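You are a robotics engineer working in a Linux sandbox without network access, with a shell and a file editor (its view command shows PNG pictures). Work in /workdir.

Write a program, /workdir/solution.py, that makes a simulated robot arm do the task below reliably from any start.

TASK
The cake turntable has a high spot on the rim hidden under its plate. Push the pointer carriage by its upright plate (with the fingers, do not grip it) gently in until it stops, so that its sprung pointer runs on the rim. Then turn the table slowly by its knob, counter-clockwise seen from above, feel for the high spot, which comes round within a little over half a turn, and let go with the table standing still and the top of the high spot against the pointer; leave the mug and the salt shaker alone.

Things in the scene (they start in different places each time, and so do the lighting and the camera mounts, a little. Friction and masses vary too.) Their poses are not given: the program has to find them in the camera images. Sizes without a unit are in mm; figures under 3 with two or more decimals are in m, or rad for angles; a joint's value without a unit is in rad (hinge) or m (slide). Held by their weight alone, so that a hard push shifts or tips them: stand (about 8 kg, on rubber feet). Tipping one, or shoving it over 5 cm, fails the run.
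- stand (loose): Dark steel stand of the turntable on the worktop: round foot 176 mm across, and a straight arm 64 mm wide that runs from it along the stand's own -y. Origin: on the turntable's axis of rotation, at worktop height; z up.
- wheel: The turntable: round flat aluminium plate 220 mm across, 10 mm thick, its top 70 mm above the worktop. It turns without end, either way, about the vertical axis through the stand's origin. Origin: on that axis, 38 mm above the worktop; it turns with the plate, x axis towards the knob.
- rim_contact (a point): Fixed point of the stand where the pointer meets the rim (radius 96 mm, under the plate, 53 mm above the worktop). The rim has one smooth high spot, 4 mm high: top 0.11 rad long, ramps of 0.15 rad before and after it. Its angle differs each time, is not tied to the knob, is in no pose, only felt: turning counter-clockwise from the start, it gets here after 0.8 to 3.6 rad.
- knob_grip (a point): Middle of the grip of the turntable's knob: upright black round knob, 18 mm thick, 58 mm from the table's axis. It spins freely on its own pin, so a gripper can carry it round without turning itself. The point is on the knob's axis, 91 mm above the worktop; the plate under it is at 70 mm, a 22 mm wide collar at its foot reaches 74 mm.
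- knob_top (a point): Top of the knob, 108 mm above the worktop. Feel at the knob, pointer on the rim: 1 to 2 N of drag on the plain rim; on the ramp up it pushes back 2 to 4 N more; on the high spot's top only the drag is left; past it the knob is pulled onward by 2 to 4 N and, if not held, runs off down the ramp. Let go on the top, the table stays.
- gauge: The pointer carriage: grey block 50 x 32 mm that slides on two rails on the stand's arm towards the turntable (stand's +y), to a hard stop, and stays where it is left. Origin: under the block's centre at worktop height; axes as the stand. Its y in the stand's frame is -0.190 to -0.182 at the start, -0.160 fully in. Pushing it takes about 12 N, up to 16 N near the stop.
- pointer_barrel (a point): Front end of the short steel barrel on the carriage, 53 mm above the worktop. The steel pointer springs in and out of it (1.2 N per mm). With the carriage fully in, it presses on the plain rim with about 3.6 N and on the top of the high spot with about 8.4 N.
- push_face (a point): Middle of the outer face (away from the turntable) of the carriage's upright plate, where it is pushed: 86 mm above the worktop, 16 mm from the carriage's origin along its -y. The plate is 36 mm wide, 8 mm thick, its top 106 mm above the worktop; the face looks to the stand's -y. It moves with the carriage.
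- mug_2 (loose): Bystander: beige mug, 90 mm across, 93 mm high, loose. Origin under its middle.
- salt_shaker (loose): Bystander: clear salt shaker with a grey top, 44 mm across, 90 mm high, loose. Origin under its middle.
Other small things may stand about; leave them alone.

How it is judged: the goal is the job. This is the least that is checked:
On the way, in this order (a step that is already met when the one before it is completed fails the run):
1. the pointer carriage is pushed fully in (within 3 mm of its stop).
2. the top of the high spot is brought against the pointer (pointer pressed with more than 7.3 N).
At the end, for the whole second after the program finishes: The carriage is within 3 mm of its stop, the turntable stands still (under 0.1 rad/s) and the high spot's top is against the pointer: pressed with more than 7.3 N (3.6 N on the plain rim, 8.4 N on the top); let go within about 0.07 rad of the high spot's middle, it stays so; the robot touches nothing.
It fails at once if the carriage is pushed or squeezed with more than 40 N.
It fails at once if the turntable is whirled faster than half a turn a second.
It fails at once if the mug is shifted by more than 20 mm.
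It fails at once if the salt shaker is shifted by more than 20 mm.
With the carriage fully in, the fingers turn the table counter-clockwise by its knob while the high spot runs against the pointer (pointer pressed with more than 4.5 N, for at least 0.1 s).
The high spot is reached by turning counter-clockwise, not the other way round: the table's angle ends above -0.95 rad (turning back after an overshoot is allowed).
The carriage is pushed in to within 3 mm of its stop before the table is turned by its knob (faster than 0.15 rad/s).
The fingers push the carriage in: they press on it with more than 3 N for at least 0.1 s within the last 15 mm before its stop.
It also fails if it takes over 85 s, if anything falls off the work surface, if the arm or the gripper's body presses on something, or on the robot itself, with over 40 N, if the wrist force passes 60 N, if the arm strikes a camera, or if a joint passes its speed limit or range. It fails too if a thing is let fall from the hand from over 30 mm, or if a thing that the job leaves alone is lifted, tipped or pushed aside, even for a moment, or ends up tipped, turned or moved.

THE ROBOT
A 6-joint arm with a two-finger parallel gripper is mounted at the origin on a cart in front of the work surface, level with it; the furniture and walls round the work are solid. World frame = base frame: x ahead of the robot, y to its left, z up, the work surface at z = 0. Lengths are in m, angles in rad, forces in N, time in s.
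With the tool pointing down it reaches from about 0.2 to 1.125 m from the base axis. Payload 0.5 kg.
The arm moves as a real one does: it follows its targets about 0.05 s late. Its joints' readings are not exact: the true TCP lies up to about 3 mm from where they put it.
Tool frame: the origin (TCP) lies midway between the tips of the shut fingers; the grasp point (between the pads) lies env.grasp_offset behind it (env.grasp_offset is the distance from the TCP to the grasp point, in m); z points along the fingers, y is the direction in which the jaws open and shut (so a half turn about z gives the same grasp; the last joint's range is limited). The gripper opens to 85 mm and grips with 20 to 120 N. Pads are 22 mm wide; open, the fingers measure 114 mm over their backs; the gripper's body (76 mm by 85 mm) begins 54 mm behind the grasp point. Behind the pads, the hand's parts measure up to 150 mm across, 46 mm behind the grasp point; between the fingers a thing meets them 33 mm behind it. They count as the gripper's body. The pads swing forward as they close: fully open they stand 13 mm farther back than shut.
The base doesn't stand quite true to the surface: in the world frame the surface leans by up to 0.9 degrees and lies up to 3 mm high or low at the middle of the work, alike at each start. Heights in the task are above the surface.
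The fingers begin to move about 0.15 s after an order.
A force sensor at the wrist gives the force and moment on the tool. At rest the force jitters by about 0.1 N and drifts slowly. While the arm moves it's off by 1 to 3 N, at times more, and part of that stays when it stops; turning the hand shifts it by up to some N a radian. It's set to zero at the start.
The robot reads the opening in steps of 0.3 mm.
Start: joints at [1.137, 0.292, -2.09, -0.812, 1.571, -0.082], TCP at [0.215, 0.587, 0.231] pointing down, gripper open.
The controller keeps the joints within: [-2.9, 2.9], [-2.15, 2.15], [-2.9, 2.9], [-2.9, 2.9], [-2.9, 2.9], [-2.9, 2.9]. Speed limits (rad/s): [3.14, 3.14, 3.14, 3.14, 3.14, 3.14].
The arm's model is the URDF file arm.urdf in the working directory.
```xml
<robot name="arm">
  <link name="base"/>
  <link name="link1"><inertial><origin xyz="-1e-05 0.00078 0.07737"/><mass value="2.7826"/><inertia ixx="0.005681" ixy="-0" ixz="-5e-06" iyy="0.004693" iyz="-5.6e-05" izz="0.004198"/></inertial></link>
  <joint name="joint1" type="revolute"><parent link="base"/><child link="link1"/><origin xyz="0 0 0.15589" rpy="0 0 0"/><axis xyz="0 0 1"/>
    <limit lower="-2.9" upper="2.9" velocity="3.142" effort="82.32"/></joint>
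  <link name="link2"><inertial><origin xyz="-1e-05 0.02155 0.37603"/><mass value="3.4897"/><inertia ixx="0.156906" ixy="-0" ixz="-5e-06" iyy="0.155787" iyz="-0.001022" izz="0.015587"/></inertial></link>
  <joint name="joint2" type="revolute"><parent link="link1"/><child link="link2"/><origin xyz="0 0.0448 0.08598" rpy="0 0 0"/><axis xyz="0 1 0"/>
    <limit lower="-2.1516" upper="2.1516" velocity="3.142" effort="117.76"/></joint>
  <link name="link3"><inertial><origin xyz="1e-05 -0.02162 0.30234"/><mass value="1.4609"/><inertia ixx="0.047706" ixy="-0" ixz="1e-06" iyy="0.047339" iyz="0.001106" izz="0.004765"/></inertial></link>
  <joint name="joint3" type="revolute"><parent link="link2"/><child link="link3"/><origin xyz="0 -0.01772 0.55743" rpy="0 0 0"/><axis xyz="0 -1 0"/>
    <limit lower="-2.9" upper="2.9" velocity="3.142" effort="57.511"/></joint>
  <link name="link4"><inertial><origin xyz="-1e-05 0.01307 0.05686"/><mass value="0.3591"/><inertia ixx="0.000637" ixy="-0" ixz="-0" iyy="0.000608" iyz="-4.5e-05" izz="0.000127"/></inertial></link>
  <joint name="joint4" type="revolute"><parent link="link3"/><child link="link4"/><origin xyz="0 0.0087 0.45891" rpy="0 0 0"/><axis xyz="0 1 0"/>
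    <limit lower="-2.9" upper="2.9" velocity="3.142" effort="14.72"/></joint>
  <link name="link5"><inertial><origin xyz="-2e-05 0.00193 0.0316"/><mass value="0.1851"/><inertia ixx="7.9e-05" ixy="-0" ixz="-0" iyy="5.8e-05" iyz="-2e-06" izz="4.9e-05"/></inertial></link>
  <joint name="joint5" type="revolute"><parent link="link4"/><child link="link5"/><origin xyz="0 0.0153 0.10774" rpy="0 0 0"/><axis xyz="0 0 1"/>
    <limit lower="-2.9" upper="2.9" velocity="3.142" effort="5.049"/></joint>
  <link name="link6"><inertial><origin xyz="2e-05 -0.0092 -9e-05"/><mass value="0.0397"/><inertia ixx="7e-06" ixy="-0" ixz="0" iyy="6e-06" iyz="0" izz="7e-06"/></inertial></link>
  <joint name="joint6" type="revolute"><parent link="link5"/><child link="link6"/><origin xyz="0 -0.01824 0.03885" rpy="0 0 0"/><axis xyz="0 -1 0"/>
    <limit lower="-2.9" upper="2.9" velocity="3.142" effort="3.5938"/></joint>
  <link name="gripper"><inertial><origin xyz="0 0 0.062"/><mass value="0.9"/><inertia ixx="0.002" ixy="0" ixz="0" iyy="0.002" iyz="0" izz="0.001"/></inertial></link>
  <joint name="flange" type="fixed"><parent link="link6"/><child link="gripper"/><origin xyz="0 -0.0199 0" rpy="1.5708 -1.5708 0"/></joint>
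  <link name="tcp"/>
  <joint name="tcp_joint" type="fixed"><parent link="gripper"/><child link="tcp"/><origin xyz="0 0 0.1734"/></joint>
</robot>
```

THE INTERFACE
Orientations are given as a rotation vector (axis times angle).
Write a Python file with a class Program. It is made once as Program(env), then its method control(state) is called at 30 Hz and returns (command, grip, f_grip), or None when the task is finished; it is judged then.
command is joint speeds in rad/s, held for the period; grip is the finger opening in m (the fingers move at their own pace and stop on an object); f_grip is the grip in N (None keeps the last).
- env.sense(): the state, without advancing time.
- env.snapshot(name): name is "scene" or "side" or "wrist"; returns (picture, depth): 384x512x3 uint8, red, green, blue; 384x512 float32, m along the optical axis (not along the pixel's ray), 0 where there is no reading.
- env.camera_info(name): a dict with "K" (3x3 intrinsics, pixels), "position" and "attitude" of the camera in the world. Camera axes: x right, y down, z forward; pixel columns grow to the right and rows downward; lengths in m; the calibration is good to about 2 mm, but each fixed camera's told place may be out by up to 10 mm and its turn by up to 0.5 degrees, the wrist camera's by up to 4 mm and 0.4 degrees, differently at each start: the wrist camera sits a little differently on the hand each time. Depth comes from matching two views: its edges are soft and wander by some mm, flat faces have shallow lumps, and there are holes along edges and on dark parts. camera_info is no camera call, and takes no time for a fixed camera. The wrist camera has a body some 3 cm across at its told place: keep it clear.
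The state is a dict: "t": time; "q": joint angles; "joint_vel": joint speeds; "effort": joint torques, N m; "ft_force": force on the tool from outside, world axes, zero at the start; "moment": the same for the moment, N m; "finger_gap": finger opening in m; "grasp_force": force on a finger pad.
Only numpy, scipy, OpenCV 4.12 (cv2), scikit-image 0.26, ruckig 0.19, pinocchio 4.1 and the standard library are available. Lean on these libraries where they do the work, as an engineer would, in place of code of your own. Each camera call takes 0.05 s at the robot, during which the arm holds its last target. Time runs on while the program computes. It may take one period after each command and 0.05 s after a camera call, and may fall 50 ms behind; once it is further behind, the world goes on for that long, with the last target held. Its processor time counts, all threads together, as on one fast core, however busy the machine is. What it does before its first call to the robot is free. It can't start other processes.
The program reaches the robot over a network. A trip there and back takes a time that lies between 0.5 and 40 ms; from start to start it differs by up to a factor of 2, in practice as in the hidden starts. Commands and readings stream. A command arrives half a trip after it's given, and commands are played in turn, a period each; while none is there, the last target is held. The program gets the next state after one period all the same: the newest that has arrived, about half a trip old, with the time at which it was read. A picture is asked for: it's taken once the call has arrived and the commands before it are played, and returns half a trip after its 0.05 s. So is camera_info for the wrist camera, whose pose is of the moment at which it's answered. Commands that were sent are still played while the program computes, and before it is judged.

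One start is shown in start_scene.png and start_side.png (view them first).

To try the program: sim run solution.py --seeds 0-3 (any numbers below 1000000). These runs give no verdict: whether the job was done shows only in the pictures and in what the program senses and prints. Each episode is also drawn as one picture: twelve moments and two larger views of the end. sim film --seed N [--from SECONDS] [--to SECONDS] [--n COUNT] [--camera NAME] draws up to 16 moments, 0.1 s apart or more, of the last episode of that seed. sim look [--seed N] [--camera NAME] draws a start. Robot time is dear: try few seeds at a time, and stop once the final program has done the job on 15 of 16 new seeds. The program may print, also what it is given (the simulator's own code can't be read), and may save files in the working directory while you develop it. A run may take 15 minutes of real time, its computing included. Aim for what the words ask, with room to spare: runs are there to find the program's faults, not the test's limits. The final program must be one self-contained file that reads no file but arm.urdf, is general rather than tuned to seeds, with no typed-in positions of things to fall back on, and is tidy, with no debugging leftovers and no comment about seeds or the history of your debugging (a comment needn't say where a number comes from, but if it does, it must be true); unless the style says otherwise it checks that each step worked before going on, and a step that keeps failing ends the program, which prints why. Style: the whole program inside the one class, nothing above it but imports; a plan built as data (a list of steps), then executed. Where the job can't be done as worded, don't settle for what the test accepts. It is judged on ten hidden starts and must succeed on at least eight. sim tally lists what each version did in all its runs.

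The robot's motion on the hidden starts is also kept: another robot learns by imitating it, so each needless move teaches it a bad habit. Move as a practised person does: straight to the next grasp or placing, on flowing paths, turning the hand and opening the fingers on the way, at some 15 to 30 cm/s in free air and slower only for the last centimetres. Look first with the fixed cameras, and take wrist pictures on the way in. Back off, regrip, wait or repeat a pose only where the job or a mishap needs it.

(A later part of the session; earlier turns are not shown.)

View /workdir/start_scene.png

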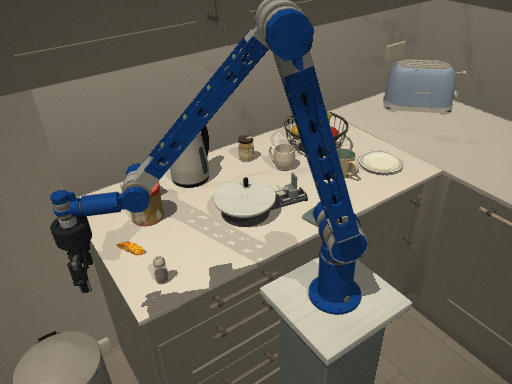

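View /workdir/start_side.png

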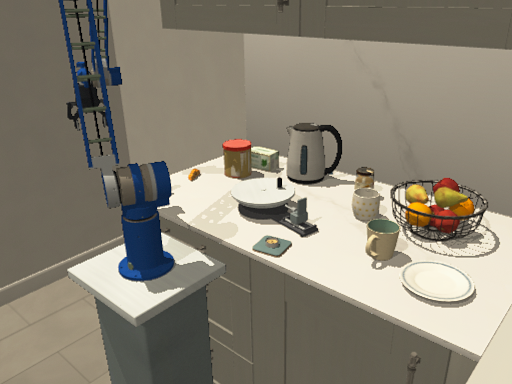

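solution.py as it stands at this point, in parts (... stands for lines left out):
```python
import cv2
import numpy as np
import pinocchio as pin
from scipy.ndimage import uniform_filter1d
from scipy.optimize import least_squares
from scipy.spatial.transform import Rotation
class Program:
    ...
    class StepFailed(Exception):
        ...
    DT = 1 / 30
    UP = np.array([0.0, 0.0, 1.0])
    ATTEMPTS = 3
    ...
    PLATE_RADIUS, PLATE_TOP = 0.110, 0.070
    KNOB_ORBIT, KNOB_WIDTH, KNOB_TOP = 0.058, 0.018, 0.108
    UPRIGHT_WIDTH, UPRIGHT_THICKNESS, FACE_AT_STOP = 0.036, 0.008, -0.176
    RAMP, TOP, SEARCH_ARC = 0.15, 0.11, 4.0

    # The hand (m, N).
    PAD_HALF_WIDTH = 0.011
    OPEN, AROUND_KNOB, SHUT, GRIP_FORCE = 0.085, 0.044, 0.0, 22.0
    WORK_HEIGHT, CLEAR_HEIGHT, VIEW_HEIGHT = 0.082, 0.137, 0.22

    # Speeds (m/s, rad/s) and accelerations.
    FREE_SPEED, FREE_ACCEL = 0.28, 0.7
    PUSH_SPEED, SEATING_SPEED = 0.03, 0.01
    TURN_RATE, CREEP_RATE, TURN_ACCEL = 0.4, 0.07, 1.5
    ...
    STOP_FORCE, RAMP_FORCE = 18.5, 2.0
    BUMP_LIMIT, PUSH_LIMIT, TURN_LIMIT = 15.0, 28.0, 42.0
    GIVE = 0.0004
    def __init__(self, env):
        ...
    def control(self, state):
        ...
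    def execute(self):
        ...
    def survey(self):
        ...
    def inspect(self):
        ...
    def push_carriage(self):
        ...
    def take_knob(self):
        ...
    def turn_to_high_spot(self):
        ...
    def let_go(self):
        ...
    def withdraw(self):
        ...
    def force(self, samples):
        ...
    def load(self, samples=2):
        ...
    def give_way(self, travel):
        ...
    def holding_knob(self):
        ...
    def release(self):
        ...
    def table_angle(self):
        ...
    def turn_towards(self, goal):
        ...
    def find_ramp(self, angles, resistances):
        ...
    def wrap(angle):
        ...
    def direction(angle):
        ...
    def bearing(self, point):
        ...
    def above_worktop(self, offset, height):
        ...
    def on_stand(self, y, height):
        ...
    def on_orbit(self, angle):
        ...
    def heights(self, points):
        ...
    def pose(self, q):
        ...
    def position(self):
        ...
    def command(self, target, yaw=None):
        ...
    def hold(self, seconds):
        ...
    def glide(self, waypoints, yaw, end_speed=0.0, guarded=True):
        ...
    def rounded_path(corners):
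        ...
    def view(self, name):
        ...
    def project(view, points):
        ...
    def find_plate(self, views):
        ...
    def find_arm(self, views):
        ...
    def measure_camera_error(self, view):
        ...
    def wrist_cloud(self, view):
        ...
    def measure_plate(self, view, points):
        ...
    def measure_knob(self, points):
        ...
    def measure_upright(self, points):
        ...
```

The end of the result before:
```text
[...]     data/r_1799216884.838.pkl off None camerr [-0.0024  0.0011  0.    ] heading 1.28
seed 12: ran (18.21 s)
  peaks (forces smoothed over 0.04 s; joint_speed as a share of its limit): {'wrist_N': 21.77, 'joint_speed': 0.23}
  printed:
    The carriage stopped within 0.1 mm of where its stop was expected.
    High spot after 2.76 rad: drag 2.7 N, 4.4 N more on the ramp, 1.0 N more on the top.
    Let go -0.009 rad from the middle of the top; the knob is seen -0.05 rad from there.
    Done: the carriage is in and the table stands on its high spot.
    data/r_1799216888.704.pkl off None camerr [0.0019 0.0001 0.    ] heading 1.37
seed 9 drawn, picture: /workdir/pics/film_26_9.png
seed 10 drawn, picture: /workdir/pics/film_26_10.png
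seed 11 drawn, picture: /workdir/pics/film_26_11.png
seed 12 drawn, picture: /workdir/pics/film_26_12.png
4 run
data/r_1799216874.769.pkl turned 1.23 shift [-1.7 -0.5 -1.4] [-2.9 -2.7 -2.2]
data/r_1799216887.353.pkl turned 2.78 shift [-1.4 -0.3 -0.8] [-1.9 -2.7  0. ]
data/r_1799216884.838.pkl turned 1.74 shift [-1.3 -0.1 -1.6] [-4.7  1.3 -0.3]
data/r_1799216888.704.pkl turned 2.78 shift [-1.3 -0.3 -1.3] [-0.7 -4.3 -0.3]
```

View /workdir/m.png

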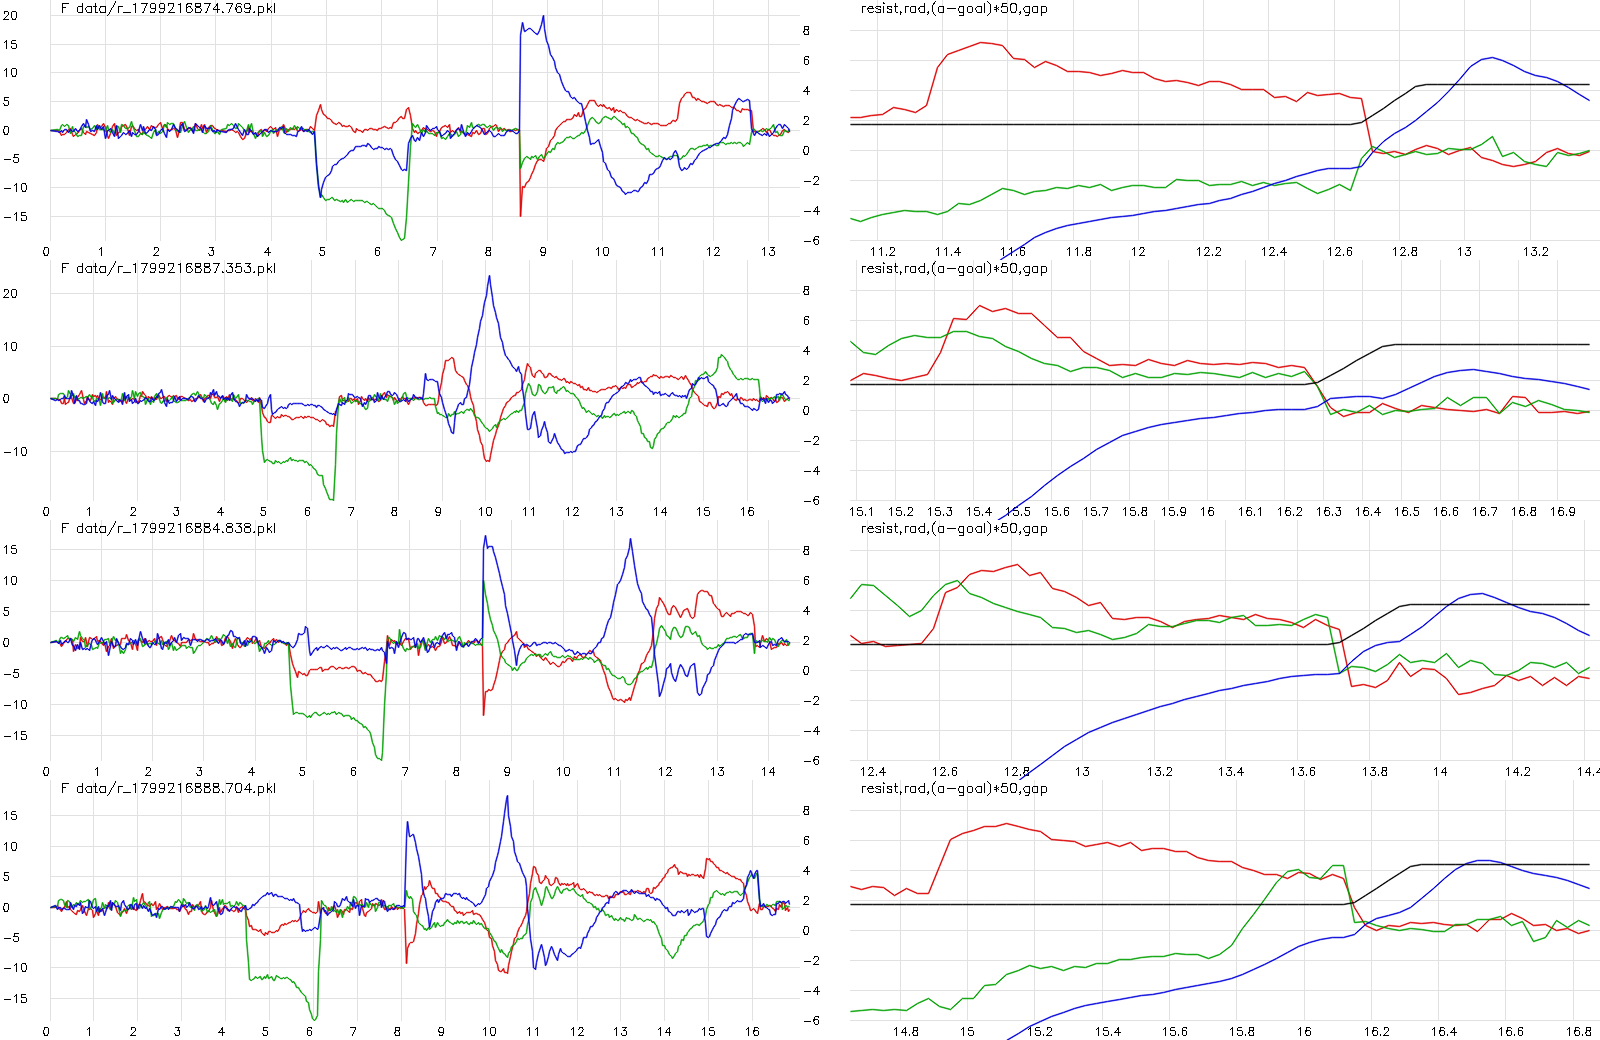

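```bash
cd /workdir; sed -i 's/= 0.085, 0.044, 0.0, 22.0/= 0.085, 0.05, 0.0, 22.0/' solution.py; sed -n 1,275p solution.py; awk 'length>120' solution.py; sim run solution.py --seeds 100-107
```

```text
import cv2
import numpy as np
import pinocchio as pin
from scipy.ndimage import uniform_filter1d
from scipy.optimize import least_squares
from scipy.spatial.transform import Rotation


class Program:
    """Pushes the pointer carriage in, then turns the table until its high spot is on the pointer.

    The hand points down throughout. Yaw is the bearing of the tool's x axis, heading that of
    the stand's y axis, and the table's angle is the bearing of its knob from its axis.
    """

    class StepFailed(Exception):
        """A step's check did not hold; the message says why."""

    DT = 1 / 30
    UP = np.array([0.0, 0.0, 1.0])
    ATTEMPTS = 3

    # The turntable (m, rad). Heights are above the worktop.
    PLATE_RADIUS, PLATE_TOP = 0.110, 0.070
    KNOB_ORBIT, KNOB_WIDTH, KNOB_TOP = 0.058, 0.018, 0.108
    UPRIGHT_WIDTH, UPRIGHT_THICKNESS, FACE_AT_STOP = 0.036, 0.008, -0.176
    RAMP, TOP, SEARCH_ARC = 0.15, 0.11, 4.0

    # The hand (m, N).
    PAD_HALF_WIDTH = 0.011
    OPEN, AROUND_KNOB, SHUT, GRIP_FORCE = 0.085, 0.05, 0.0, 22.0
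    WORK_HEIGHT, CLEAR_HEIGHT, VIEW_HEIGHT = 0.082, 0.137, 0.22

    # Speeds (m/s, rad/s) and accelerations.
    FREE_SPEED, FREE_ACCEL = 0.28, 0.7
    PUSH_SPEED, SEATING_SPEED = 0.03, 0.01
    TURN_RATE, CREEP_RATE, TURN_ACCEL = 0.4, 0.07, 1.5

    # Forces (N), and how fast the hand gives way to a side load (m/s per N).
    STOP_FORCE, RAMP_FORCE = 18.5, 2.0
    BUMP_LIMIT, PUSH_LIMIT, TURN_LIMIT = 15.0, 28.0, 42.0
    GIVE = 0.0004

    def __init__(self, env):
        self.env = env
        self.model = pin.buildModelFromUrdf("arm.urdf")
        self.data = self.model.createData()
        self.tcp = self.model.getFrameId("tcp")
        self.opening = self.OPEN
        self.forces = []
        self.carriage_in = False
        self.high_spot = None
        # Each step: its name, its action, and the action to resume from if its check fails.
        self.plan = [
            ("find the turntable", self.survey, self.survey),
            ("measure the turntable", self.inspect, self.inspect),
            ("push the carriage in", self.push_carriage, self.inspect),
            ("take the knob", self.take_knob, self.inspect),
            ("turn to the high spot", self.turn_to_high_spot, self.inspect),
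            ("leave the table on the high spot", self.let_go, self.inspect),
        ]
        self.commands = self.execute()

    def control(self, state):
        self.state = state
        self.forces.append(np.array(state["ft_force"]))
        return next(self.commands, None)

    def execute(self):
        """Runs the plan, yielding one command per period."""
        self.q = np.array(self.state["q"])
        start = self.pose(self.q)
        self.target = start.translation
        self.yaw = np.arctan2(start.rotation[1, 0], start.rotation[0, 0])
        actions = [action for _, action, _ in self.plan]
        failures = [0] * len(self.plan)
        step = 0
        while step < len(self.plan):
            name, action, resume = self.plan[step]
            try:
                yield from action()
                step += 1
            except self.StepFailed as why:
                failures[step] += 1
                print(f"Could not {name} (try {failures[step]} of {self.ATTEMPTS}): {why}.")
                yield from self.withdraw()
                if failures[step] == self.ATTEMPTS:
                    print("Giving up.")
                    return
                step = actions.index(resume)
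        print("Done: the carriage is in and the table stands on its high spot.")

    # ------------------------------------------------------------------ steps

    def survey(self):
        """Finds the stand roughly with the fixed cameras."""
        views = [self.view("scene"), self.view("side")]
        self.centre = self.find_plate(views)
        self.heading = self.find_arm(views)
        self.slope = np.zeros(2)
        yield from ()

    def inspect(self):
        """Measures plate, knob and carriage in one wrist picture on the way to the carriage."""
        self.opening = self.OPEN
        yield from self.glide([self.on_stand(-0.08, self.VIEW_HEIGHT)], self.heading)
        yield from self.hold(0.07)
        view = self.view("wrist")
        self.camera_error = self.measure_camera_error(view)
        points = self.wrist_cloud(view)
        self.centre, self.slope = self.measure_plate(view, points)
        self.angle = self.measure_knob(points)
        self.heading, self.face = self.measure_upright(points)

    def push_carriage(self):
        """Pushes the upright plate with the edge of the shut fingers until the carriage stalls."""
        if self.carriage_in:
            return
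        self.opening = self.SHUT
        touch = self.face - self.PAD_HALF_WIDTH
        yield from self.glide([self.on_stand(touch - 0.016, self.CLEAR_HEIGHT + 0.01),
                               self.on_stand(touch - 0.016, self.WORK_HEIGHT),
                               self.on_stand(touch - 0.008, self.WORK_HEIGHT)],
                              self.heading, end_speed=self.PUSH_SPEED)
        self.zero = self.force(6)
        inward = self.direction(self.heading)
        stop = self.on_stand(self.FACE_AT_STOP - self.PAD_HALF_WIDTH, self.WORK_HEIGHT)
        to_go = []
        while True:
            to_go.append((stop - self.position()) @ inward)
            stalled = len(to_go) > 3 and to_go[-4] - to_go[-1] < 0.0002
            if stalled and -self.load() @ inward > self.STOP_FORCE and to_go[-1] < 0.006:
                break
            if np.linalg.norm(self.load()) > self.PUSH_LIMIT:
                raise self.StepFailed(f"it jams {to_go[-1] * 1000:.0f} mm before its stop")
            if to_go[-1] < -0.008:
                raise self.StepFailed("the fingers met no stop")
            speed = np.clip(2.5 * to_go[-1], self.SEATING_SPEED, self.PUSH_SPEED)
            yield self.command(self.target + inward * speed * self.DT + self.give_way(inward))
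        self.carriage_in = True
        print(f"The carriage stopped within {abs(to_go[-1]) * 1000:.1f} mm of where its stop was expected.")

    def take_knob(self):
        """Grips the knob with the jaws along the table's radius, so that closing does not turn it."""
        grip = self.on_orbit(self.angle)
        rise = (self.CLEAR_HEIGHT - self.WORK_HEIGHT) * self.UP
        path = [grip + rise, grip]
        if self.target[2] < grip[2] + rise[2] / 2:
            back = self.position() - 0.01 * self.direction(self.heading)
            path = [back, back + rise] + path
        # Of the two equal grasps, prefer the nearer, and the one farther from the last joint's limit.
        yaws = [self.wrap(self.angle + side * np.pi / 2) for side in (1, -1)]
        self.opening = self.AROUND_KNOB
        yield from self.glide(path, min(yaws, key=lambda yaw: abs(yaw - self.yaw) + 0.3 * abs(yaw)))

        self.opening = self.SHUT
        yield from self.hold(0.1)
        for _ in range(round(1.5 / self.DT)):
            if self.holding_knob():
                # The hand's offset from the measured orbit; it is corrected by feel while turning.
                self.shift = self.target - grip
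                return
            if self.state["finger_gap"] > self.KNOB_WIDTH + 0.012:
                self.zero = self.force(3)
            yield self.command(self.target + 0.12 * (grip - self.position()))
        raise self.StepFailed(f"the fingers closed to {self.state['finger_gap'] * 1000:.0f} mm without gripping it")

    def turn_to_high_spot(self):
        """Turns counter-clockwise until the knob pushes back, then on to the middle of the top."""
        self.rate = 0.0
        if self.high_spot is not None:
            # A repeated try first winds back to the plain rim before the ramp.
            before = self.angle + self.wrap(self.high_spot - 0.6 - self.angle)
            while abs(before - self.table_angle()) > 0.03:
                yield self.turn_towards(before)
        search_end = self.angle + self.SEARCH_ARC
        angles, resistances = [], []
        foot = None
        while True:
            angle = self.table_angle()
            angles.append(angle)
            resistances.append(-self.load(1) @ self.direction(angle + np.pi / 2))
            if foot is None:
                foot, drag = self.find_ramp(np.array(angles), np.array(resistances))
            goal = search_end
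            if foot is not None:
                goal = angles[foot] + self.RAMP + self.TOP / 2
                extra = np.array(resistances[foot + 1:]) - drag
                # A push that does not last through the ramp's first half was not the ramp.
                if angle < angles[foot] + self.RAMP / 2 and extra.mean() < 0.7 * self.RAMP_FORCE:
                    foot = None
            # Under load the arm trails its target, and may or may not catch up before the fingers open.
            if angle + np.clip((self.angle - angle) / 2, 0.0, self.TOP / 3) > goal:
                break
            yield self.turn_towards(goal)
        if foot is None:
            raise self.StepFailed("no ramp was felt")
        self.high_spot = goal
        remaining = extra[-4:].mean()
        if not -self.RAMP_FORCE < remaining < 0.75 * extra.max():
            raise self.StepFailed(f"the knob pushes back with {remaining:.1f} N over the drag, as on a ramp")
        print(f"High spot after {angle - angles[0]:.2f} rad: drag {drag:.1f} N, "
              f"{extra.max():.1f} N more on the ramp, {remaining:.1f} N more on the top.")

    def let_go(self):
        """Releases the knob, lifts the hand clear and looks whether the table has stayed."""
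        left_at = yield from self.release()
        yield from self.glide([self.target + (self.CLEAR_HEIGHT - self.WORK_HEIGHT) * self.UP], self.yaw)
        off = self.wrap(self.bearing(left_at - self.shift) - self.high_spot)
        if abs(off) > 0.07:
            raise self.StepFailed(f"it was let go {off:+.2f} rad from the middle of the top")
        yield from self.hold(0.07)
        moved = self.wrap(self.measure_knob(self.wrist_cloud(self.view("wrist"))) - self.bearing(left_at))
        if abs(moved) > 0.1:
            raise self.StepFailed(f"it ran off by {moved:+.2f} rad")
        print(f"Let go {off:+.3f} rad from the middle of the top; the knob is seen {moved:+.2f} rad from there.")

    def withdraw(self):
        """After a failure: takes the load off, lets go and rises clear of the turntable."""
        if self.target[2] < self.CLEAR_HEIGHT + 0.03:
            yield self.command(self.position())
            yield from self.release()
            yield from self.glide([np.r_[self.target[:2], self.CLEAR_HEIGHT + 0.04]], self.yaw, guarded=False)

    # ------------------------------------------------------------------ touch

    def force(self, samples):
        return np.mean(self.forces[-samples:], axis=0)

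    def load(self, samples=2):
        """Force on the hand beyond what the sensor read just before the contact."""
        return self.force(samples) - self.zero

    def give_way(self, travel):
        """One period's displacement that eases the load across the direction of travel."""
        load = self.load()
        return np.clip(self.GIVE * (load - travel * (load @ travel)), -0.005, 0.005) * self.DT

    def holding_knob(self):
        return abs(self.state["finger_gap"] - self.KNOB_WIDTH) < 0.004 and self.state["grasp_force"] > 5.0

    def release(self):
        """Opens the fingers clear of the knob; returns where the hand last held it."""
        self.opening = self.AROUND_KNOB
        left_at = self.position()
        for _ in range(round(1.0 / self.DT)):
            if self.state["finger_gap"] > self.KNOB_WIDTH + 0.006:
                break
            if self.holding_knob():
                left_at = self.position()
            yield self.command(self.target)
        return left_at

    def table_angle(self):
        """The table's angle as the hand on the knob reads it, unwrapped like the commanded one."""
        return self.angle + self.wrap(self.bearing(self.position() - self.shift) - self.angle)

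    def turn_towards(self, goal):
        """One period of carrying the knob round; slows near the goal and creeps the last bit."""
        if not self.holding_knob():
            raise self.StepFailed("the knob slipped from the fingers")
        if np.linalg.norm(self.load()) > self.TURN_LIMIT:
            raise self.StepFailed("the table is jammed")
        sense = np.sign(goal - self.table_angle())
        wanted = sense * np.clip(5.0 * sense * (goal - self.angle), self.CREEP_RATE, self.TURN_RATE)
        self.rate += np.clip(wanted - self.rate, -self.TURN_ACCEL * self.DT, self.TURN_ACCEL * self.DT)
        self.angle += self.rate * self.DT
        self.shift += self.give_way(self.direction(self.angle + np.pi / 2))
        return self.command(self.on_orbit(self.angle) + self.shift)

    def find_ramp(self, angles, resistances):
        """If the resistance has just stepped up: the last sample before the step, and the plain drag."""
        behind = angles[-1] - angles
        if behind[0] < 0.25:
            return None, None
seed 100: ran (15.15 s, 0.05 s of it while the program computed)
  peaks (forces smoothed over 0.04 s; joint_speed as a share of its limit): {'wrist_N': 22.56, 'joint_speed': 0.23}
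  printed:
    The carriage stopped within 0.0 mm of where its stop was expected.
    High spot after 1.52 rad: drag 2.5 N, 4.9 N more on the ramp, 1.6 N more on the top.
    Let go -0.006 rad from the middle of the top; the knob is seen -0.01 rad from there.
    Done: the carriage is in and the table stands on its high spot.
seed 101: ran (15.77 s)
  peaks (forces smoothed over 0.04 s; joint_speed as a share of its limit): {'wrist_N': 22.41, 'joint_speed': 0.27}
  printed:
    The carriage stopped within 0.6 mm of where its stop was expected.
    High spot after 1.59 rad: drag 1.8 N, 4.9 N more on the ramp, 1.6 N more on the top.
    Let go -0.018 rad from the middle of the top; the knob is seen -0.02 rad from there.
    Done: the carriage is in and the table stands on its high spot.
seed 102: ran (16.4 s)
  peaks (forces smoothed over 0.04 s; joint_speed as a share of its limit): {'wrist_N': 19.96, 'joint_speed': 0.26}
  printed:
    The carriage stopped within 0.1 mm of where its stop was expected.
    High spot after 2.04 rad: drag 2.4 N, 5.2 N more on the ramp, 1.7 N more on the top.
    Let go -0.002 rad from the middle of the top; the knob is seen -0.03 rad from there.
    Done: the carriage is in and the table stands on its high spot.
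seed 103: ran (17.9 s)
  peaks (forces smoothed over 0.04 s; joint_speed as a share of its limit): {'wrist_N': 21.07, 'joint_speed': 0.3}
  printed:
    The carriage stopped within 0.1 mm of where its stop was expected.
    High spot after 2.53 rad: drag 2.2 N, 4.8 N more on the ramp, 1.3 N more on the top.
    Let go +0.005 rad from the middle of the top; the knob is seen -0.04 rad from there.
    Done: the carriage is in and the table stands on its high spot.
seed 104: ran (15.81 s)
  peaks (forces smoothed over 0.04 s; joint_speed as a share of its limit): {'wrist_N': 22.21, 'joint_speed': 0.23}
  printed:
    The carriage stopped within 0.4 mm of where its stop was expected.
    High spot after 1.82 rad: drag 2.0 N, 4.8 N more on the ramp, 1.8 N more on the top.
    Let go -0.010 rad from the middle of the top; the knob is seen -0.02 rad from there.
    Done: the carriage is in and the table stands on its high spot.
seed 105: ran (17.9 s)
  peaks (forces smoothed over 0.04 s; joint_speed as a share of its limit): {'wrist_N': 25.09, 'joint_speed': 0.26}
  printed:
    The carriage stopped within 0.5 mm of where its stop was expected.
    High spot after 2.78 rad: drag 2.4 N, 4.7 N more on the ramp, 1.2 N more on the top.
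    Let go +0.001 rad from the middle of the top; the knob is seen -0.03 rad from there.
    Done: the carriage is in and the table stands on its high spot.
seed 106: ran (17.53 s)
  peaks (forces smoothed over 0.04 s; joint_speed as a share of its limit): {'wrist_N': 20.34, 'joint_speed': 0.26}
  printed:
    The carriage stopped within 0.1 mm of where its stop was expected.
    High spot after 2.34 rad: drag 2.5 N, 4.8 N more on the ramp, 1.7 N more on the top.
    Let go +0.002 rad from the middle of the top; the knob is seen -0.03 rad from there.
    Done: the carriage is in and the table stands on its high spot.
seed 107: ran (18.6 s)
  peaks (forces smoothed over 0.04 s; joint_speed as a share of its limit): {'wrist_N': 20.04, 'joint_speed': 0.3}
  printed:
    The carriage stopped within 0.8 mm of where its stop was expected.
    High spot after 2.91 rad: drag 2.7 N, 5.0 N more on the ramp, 1.3 N more on the top.
    Let go +0.003 rad from the middle of the top; the knob is seen -0.03 rad from there.
    Done: the carriage is in and the table stands on its high spot.
seed 100 drawn, picture: /workdir/pics/film_34_100.png
seed 101 drawn, picture: /workdir/pics/film_34_101.png
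seed 102 drawn, picture: /workdir/pics/film_34_102.png
seed 103 drawn, picture: /workdir/pics/film_34_103.png
seed 104 drawn, picture: /workdir/pics/film_34_104.png
seed 105 drawn, picture: /workdir/pics/film_34_105.png
seed 106 drawn, picture: /workdir/pics/film_34_106.png
seed 107 drawn, picture: /workdir/pics/film_34_107.png
8 run
```

```bash
cd /workdir; sim run solution.py --seeds 108-115; sim tally solution.py; python3 - <<'E'
import cv2,glob,numpy as np
fs=sorted(glob.glob('pics/film_*_1[01][0-9].png'),key=lambda f:f[-7:])
I=[cv2.resize(cv2.imread(f)[675:],None,fx=.55,fy=.55,interpolation=cv2.INTER_AREA) for f in fs]
I+= [I[0]*0]*2
cv2.imwrite('m.png',np.vstack([np.hstack(I[i:i+3]) for i in range(0,18,3)]))
E
```

View /workdir/m.png

```text
seed 108: ran (19.12 s, 0.05 s of it while the program computed)
  peaks (forces smoothed over 0.04 s; joint_speed as a share of its limit): {'wrist_N': 22.77, 'joint_speed': 0.25}
  printed:
    The carriage stopped within 0.5 mm of where its stop was expected.
    High spot after 3.15 rad: drag 2.2 N, 4.9 N more on the ramp, 1.6 N more on the top.
    Let go +0.001 rad from the middle of the top; the knob is seen -0.05 rad from there.
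    Done: the carriage is in and the table stands on its high spot.
seed 109: ran (17.8 s)
  peaks (forces smoothed over 0.04 s; joint_speed as a share of its limit): {'wrist_N': 32.2, 'joint_speed': 0.25}
  printed:
    The carriage stopped within 0.5 mm of where its stop was expected.
    High spot after 2.61 rad: drag 2.7 N, 5.1 N more on the ramp, 1.9 N more on the top.
    Let go -0.002 rad from the middle of the top; the knob is seen -0.04 rad from there.
    Done: the carriage is in and the table stands on its high spot.
seed 110: ran (16.03 s)
  peaks (forces smoothed over 0.04 s; joint_speed as a share of its limit): {'wrist_N': 24.0, 'joint_speed': 0.27}
  printed:
    The carriage stopped within 0.6 mm of where its stop was expected.
    High spot after 1.73 rad: drag 3.0 N, 5.0 N more on the ramp, 1.4 N more on the top.
    Let go -0.013 rad from the middle of the top; the knob is seen -0.01 rad from there.
    Done: the carriage is in and the table stands on its high spot.
seed 111: ran (17.88 s, 0.05 s of it while the program computed)
  peaks (forces smoothed over 0.04 s; joint_speed as a share of its limit): {'wrist_N': 20.33, 'joint_speed': 0.28}
  printed:
    The carriage stopped within 0.7 mm of where its stop was expected.
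    High spot after 2.58 rad: drag 2.4 N, 5.0 N more on the ramp, 1.3 N more on the top.
    Let go +0.003 rad from the middle of the top; the knob is seen -0.03 rad from there.
    Done: the carriage is in and the table stands on its high spot.
seed 112: ran (17.43 s)
  peaks (forces smoothed over 0.04 s; joint_speed as a share of its limit): {'wrist_N': 22.17, 'joint_speed': 0.3}
  printed:
    The carriage stopped within 0.5 mm of where its stop was expected.
    High spot after 2.54 rad: drag 2.7 N, 4.3 N more on the ramp, 1.3 N more on the top.
    Let go -0.013 rad from the middle of the top; the knob is seen -0.06 rad from there.
    Done: the carriage is in and the table stands on its high spot.
seed 113: ran (15.29 s, 0.06 s of it while the program computed)
  peaks (forces smoothed over 0.04 s; joint_speed as a share of its limit): {'wrist_N': 23.9, 'joint_speed': 0.29}
  printed:
    The carriage stopped within 0.8 mm of where its stop was expected.
    High spot after 1.30 rad: drag 2.6 N, 4.6 N more on the ramp, 1.6 N more on the top.
    Let go -0.022 rad from the middle of the top; the knob is seen -0.01 rad from there.
    Done: the carriage is in and the table stands on its high spot.
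seed 114: ran (16.43 s)
  peaks (forces smoothed over 0.04 s; joint_speed as a share of its limit): {'wrist_N': 20.54, 'joint_speed': 0.3}
  printed:
    The carriage stopped within 0.5 mm of where its stop was expected.
    High spot after 1.79 rad: drag 2.8 N, 4.8 N more on the ramp, 1.7 N more on the top.
    Let go -0.008 rad from the middle of the top; the knob is seen -0.02 rad from there.
    Done: the carriage is in and the table stands on its high spot.
seed 115: ran (19.47 s)
  peaks (forces smoothed over 0.04 s; joint_speed as a share of its limit): {'wrist_N': 21.76, 'joint_speed': 0.3}
  printed:
    The carriage stopped within 1.4 mm of where its stop was expected.
    High spot after 3.32 rad: drag 2.6 N, 4.9 N more on the ramp, 1.7 N more on the top.
    Let go +0.000 rad from the middle of the top; the knob is seen -0.04 rad from there.
    Done: the carriage is in and the table stands on its high spot.
seed 108 drawn, picture: /workdir/pics/film_42_108.png
seed 109 drawn, picture: /workdir/pics/film_42_109.png
seed 110 drawn, picture: /workdir/pics/film_42_110.png
seed 111 drawn, picture: /workdir/pics/film_42_111.png
seed 112 drawn, picture: /workdir/pics/film_42_112.png
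seed 113 drawn, picture: /workdir/pics/film_42_113.png
seed 114 drawn, picture: /workdir/pics/film_42_114.png
seed 115 drawn, picture: /workdir/pics/film_42_115.png
8 run
version 1, cap.py: 4 runs, on seeds 0-3; peak wrist force 0 N, highest fall 0 mm, largest shift of a thing to be left alone 0 mm
version 2, core.py: 3 runs, on seeds 0-2; peak wrist force 1 N, highest fall 0 mm, largest shift of a thing to be left alone 0 mm
version 3, core2.py: 5 runs, on seeds 3-7; peak wrist force 1 N, highest fall 0 mm, largest shift of a thing to be left alone 0 mm
version 4, dev.py: 2 runs, on seeds 0-1; peak wrist force 31 N, highest fall 0 mm, largest shift of a thing to be left alone 0 mm
version 5, dev.py: 4 runs, on seeds 0-3; peak wrist force 26 N, highest fall 0 mm, largest shift of a thing to be left alone 0 mm
version 6, dev.py: 3 runs, on seeds 0,2,8; peak wrist force 26 N, highest fall 0 mm, largest shift of a thing to be left alone 0 mm
version 7, dev.py: 1 runs, on seeds 9; peak wrist force 21 N, highest fall 0 mm, largest shift of a thing to be left alone 0 mm
version 8, dev.py: 4 runs, on seeds 9-12; peak wrist force 26 N, highest fall 0 mm, largest shift of a thing to be left alone 0 mm
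version 9, solution.py as it stands: 16 runs, on seeds 100-115; peak wrist force 32 N, highest fall 0 mm, largest shift of a thing to be left alone 0 mm
```

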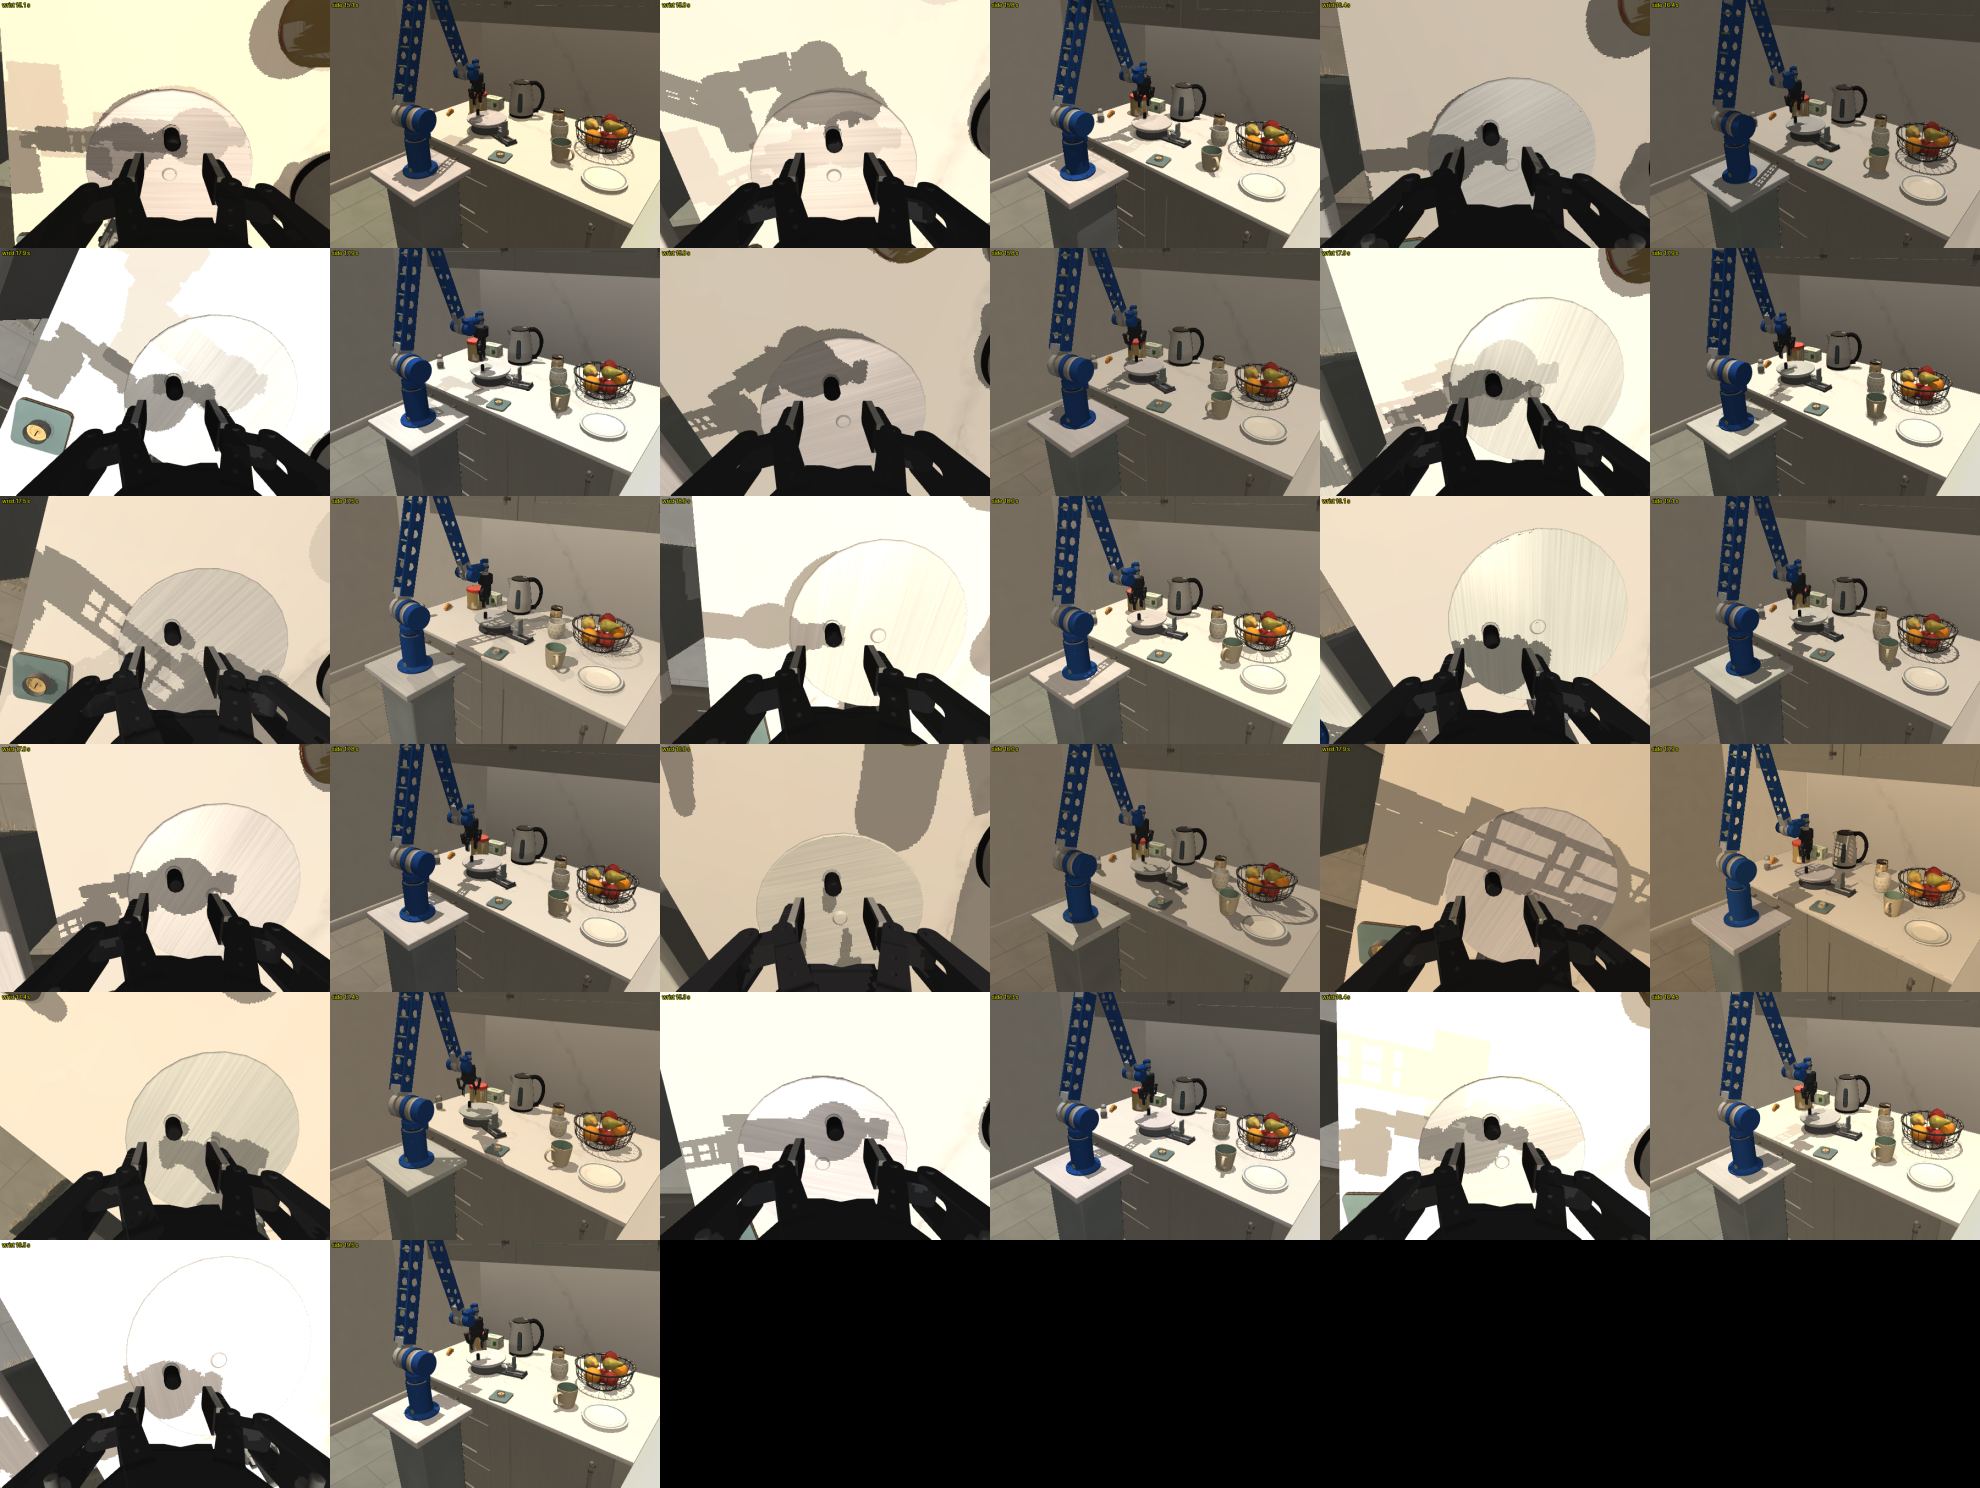

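```bash
cd /workdir; rm -rf [a-gtvw].py x1.py x2.py cap.py core.py core2.py dev.py mk.py plot.py out.txt m.png m2.png data __pycache__; ls; grep -n -i "seed\|pickle\|dbg" solution.py; sim tally solution.py | tail -1
```

```text
arm.urdf
pics
solution.py
start_scene.png
start_side.png
version 9, solution.py as it stands: 16 runs, on seeds 100-115; peak wrist force 32 N, highest fall 0 mm, largest shift of a thing to be left alone 0 mm
```

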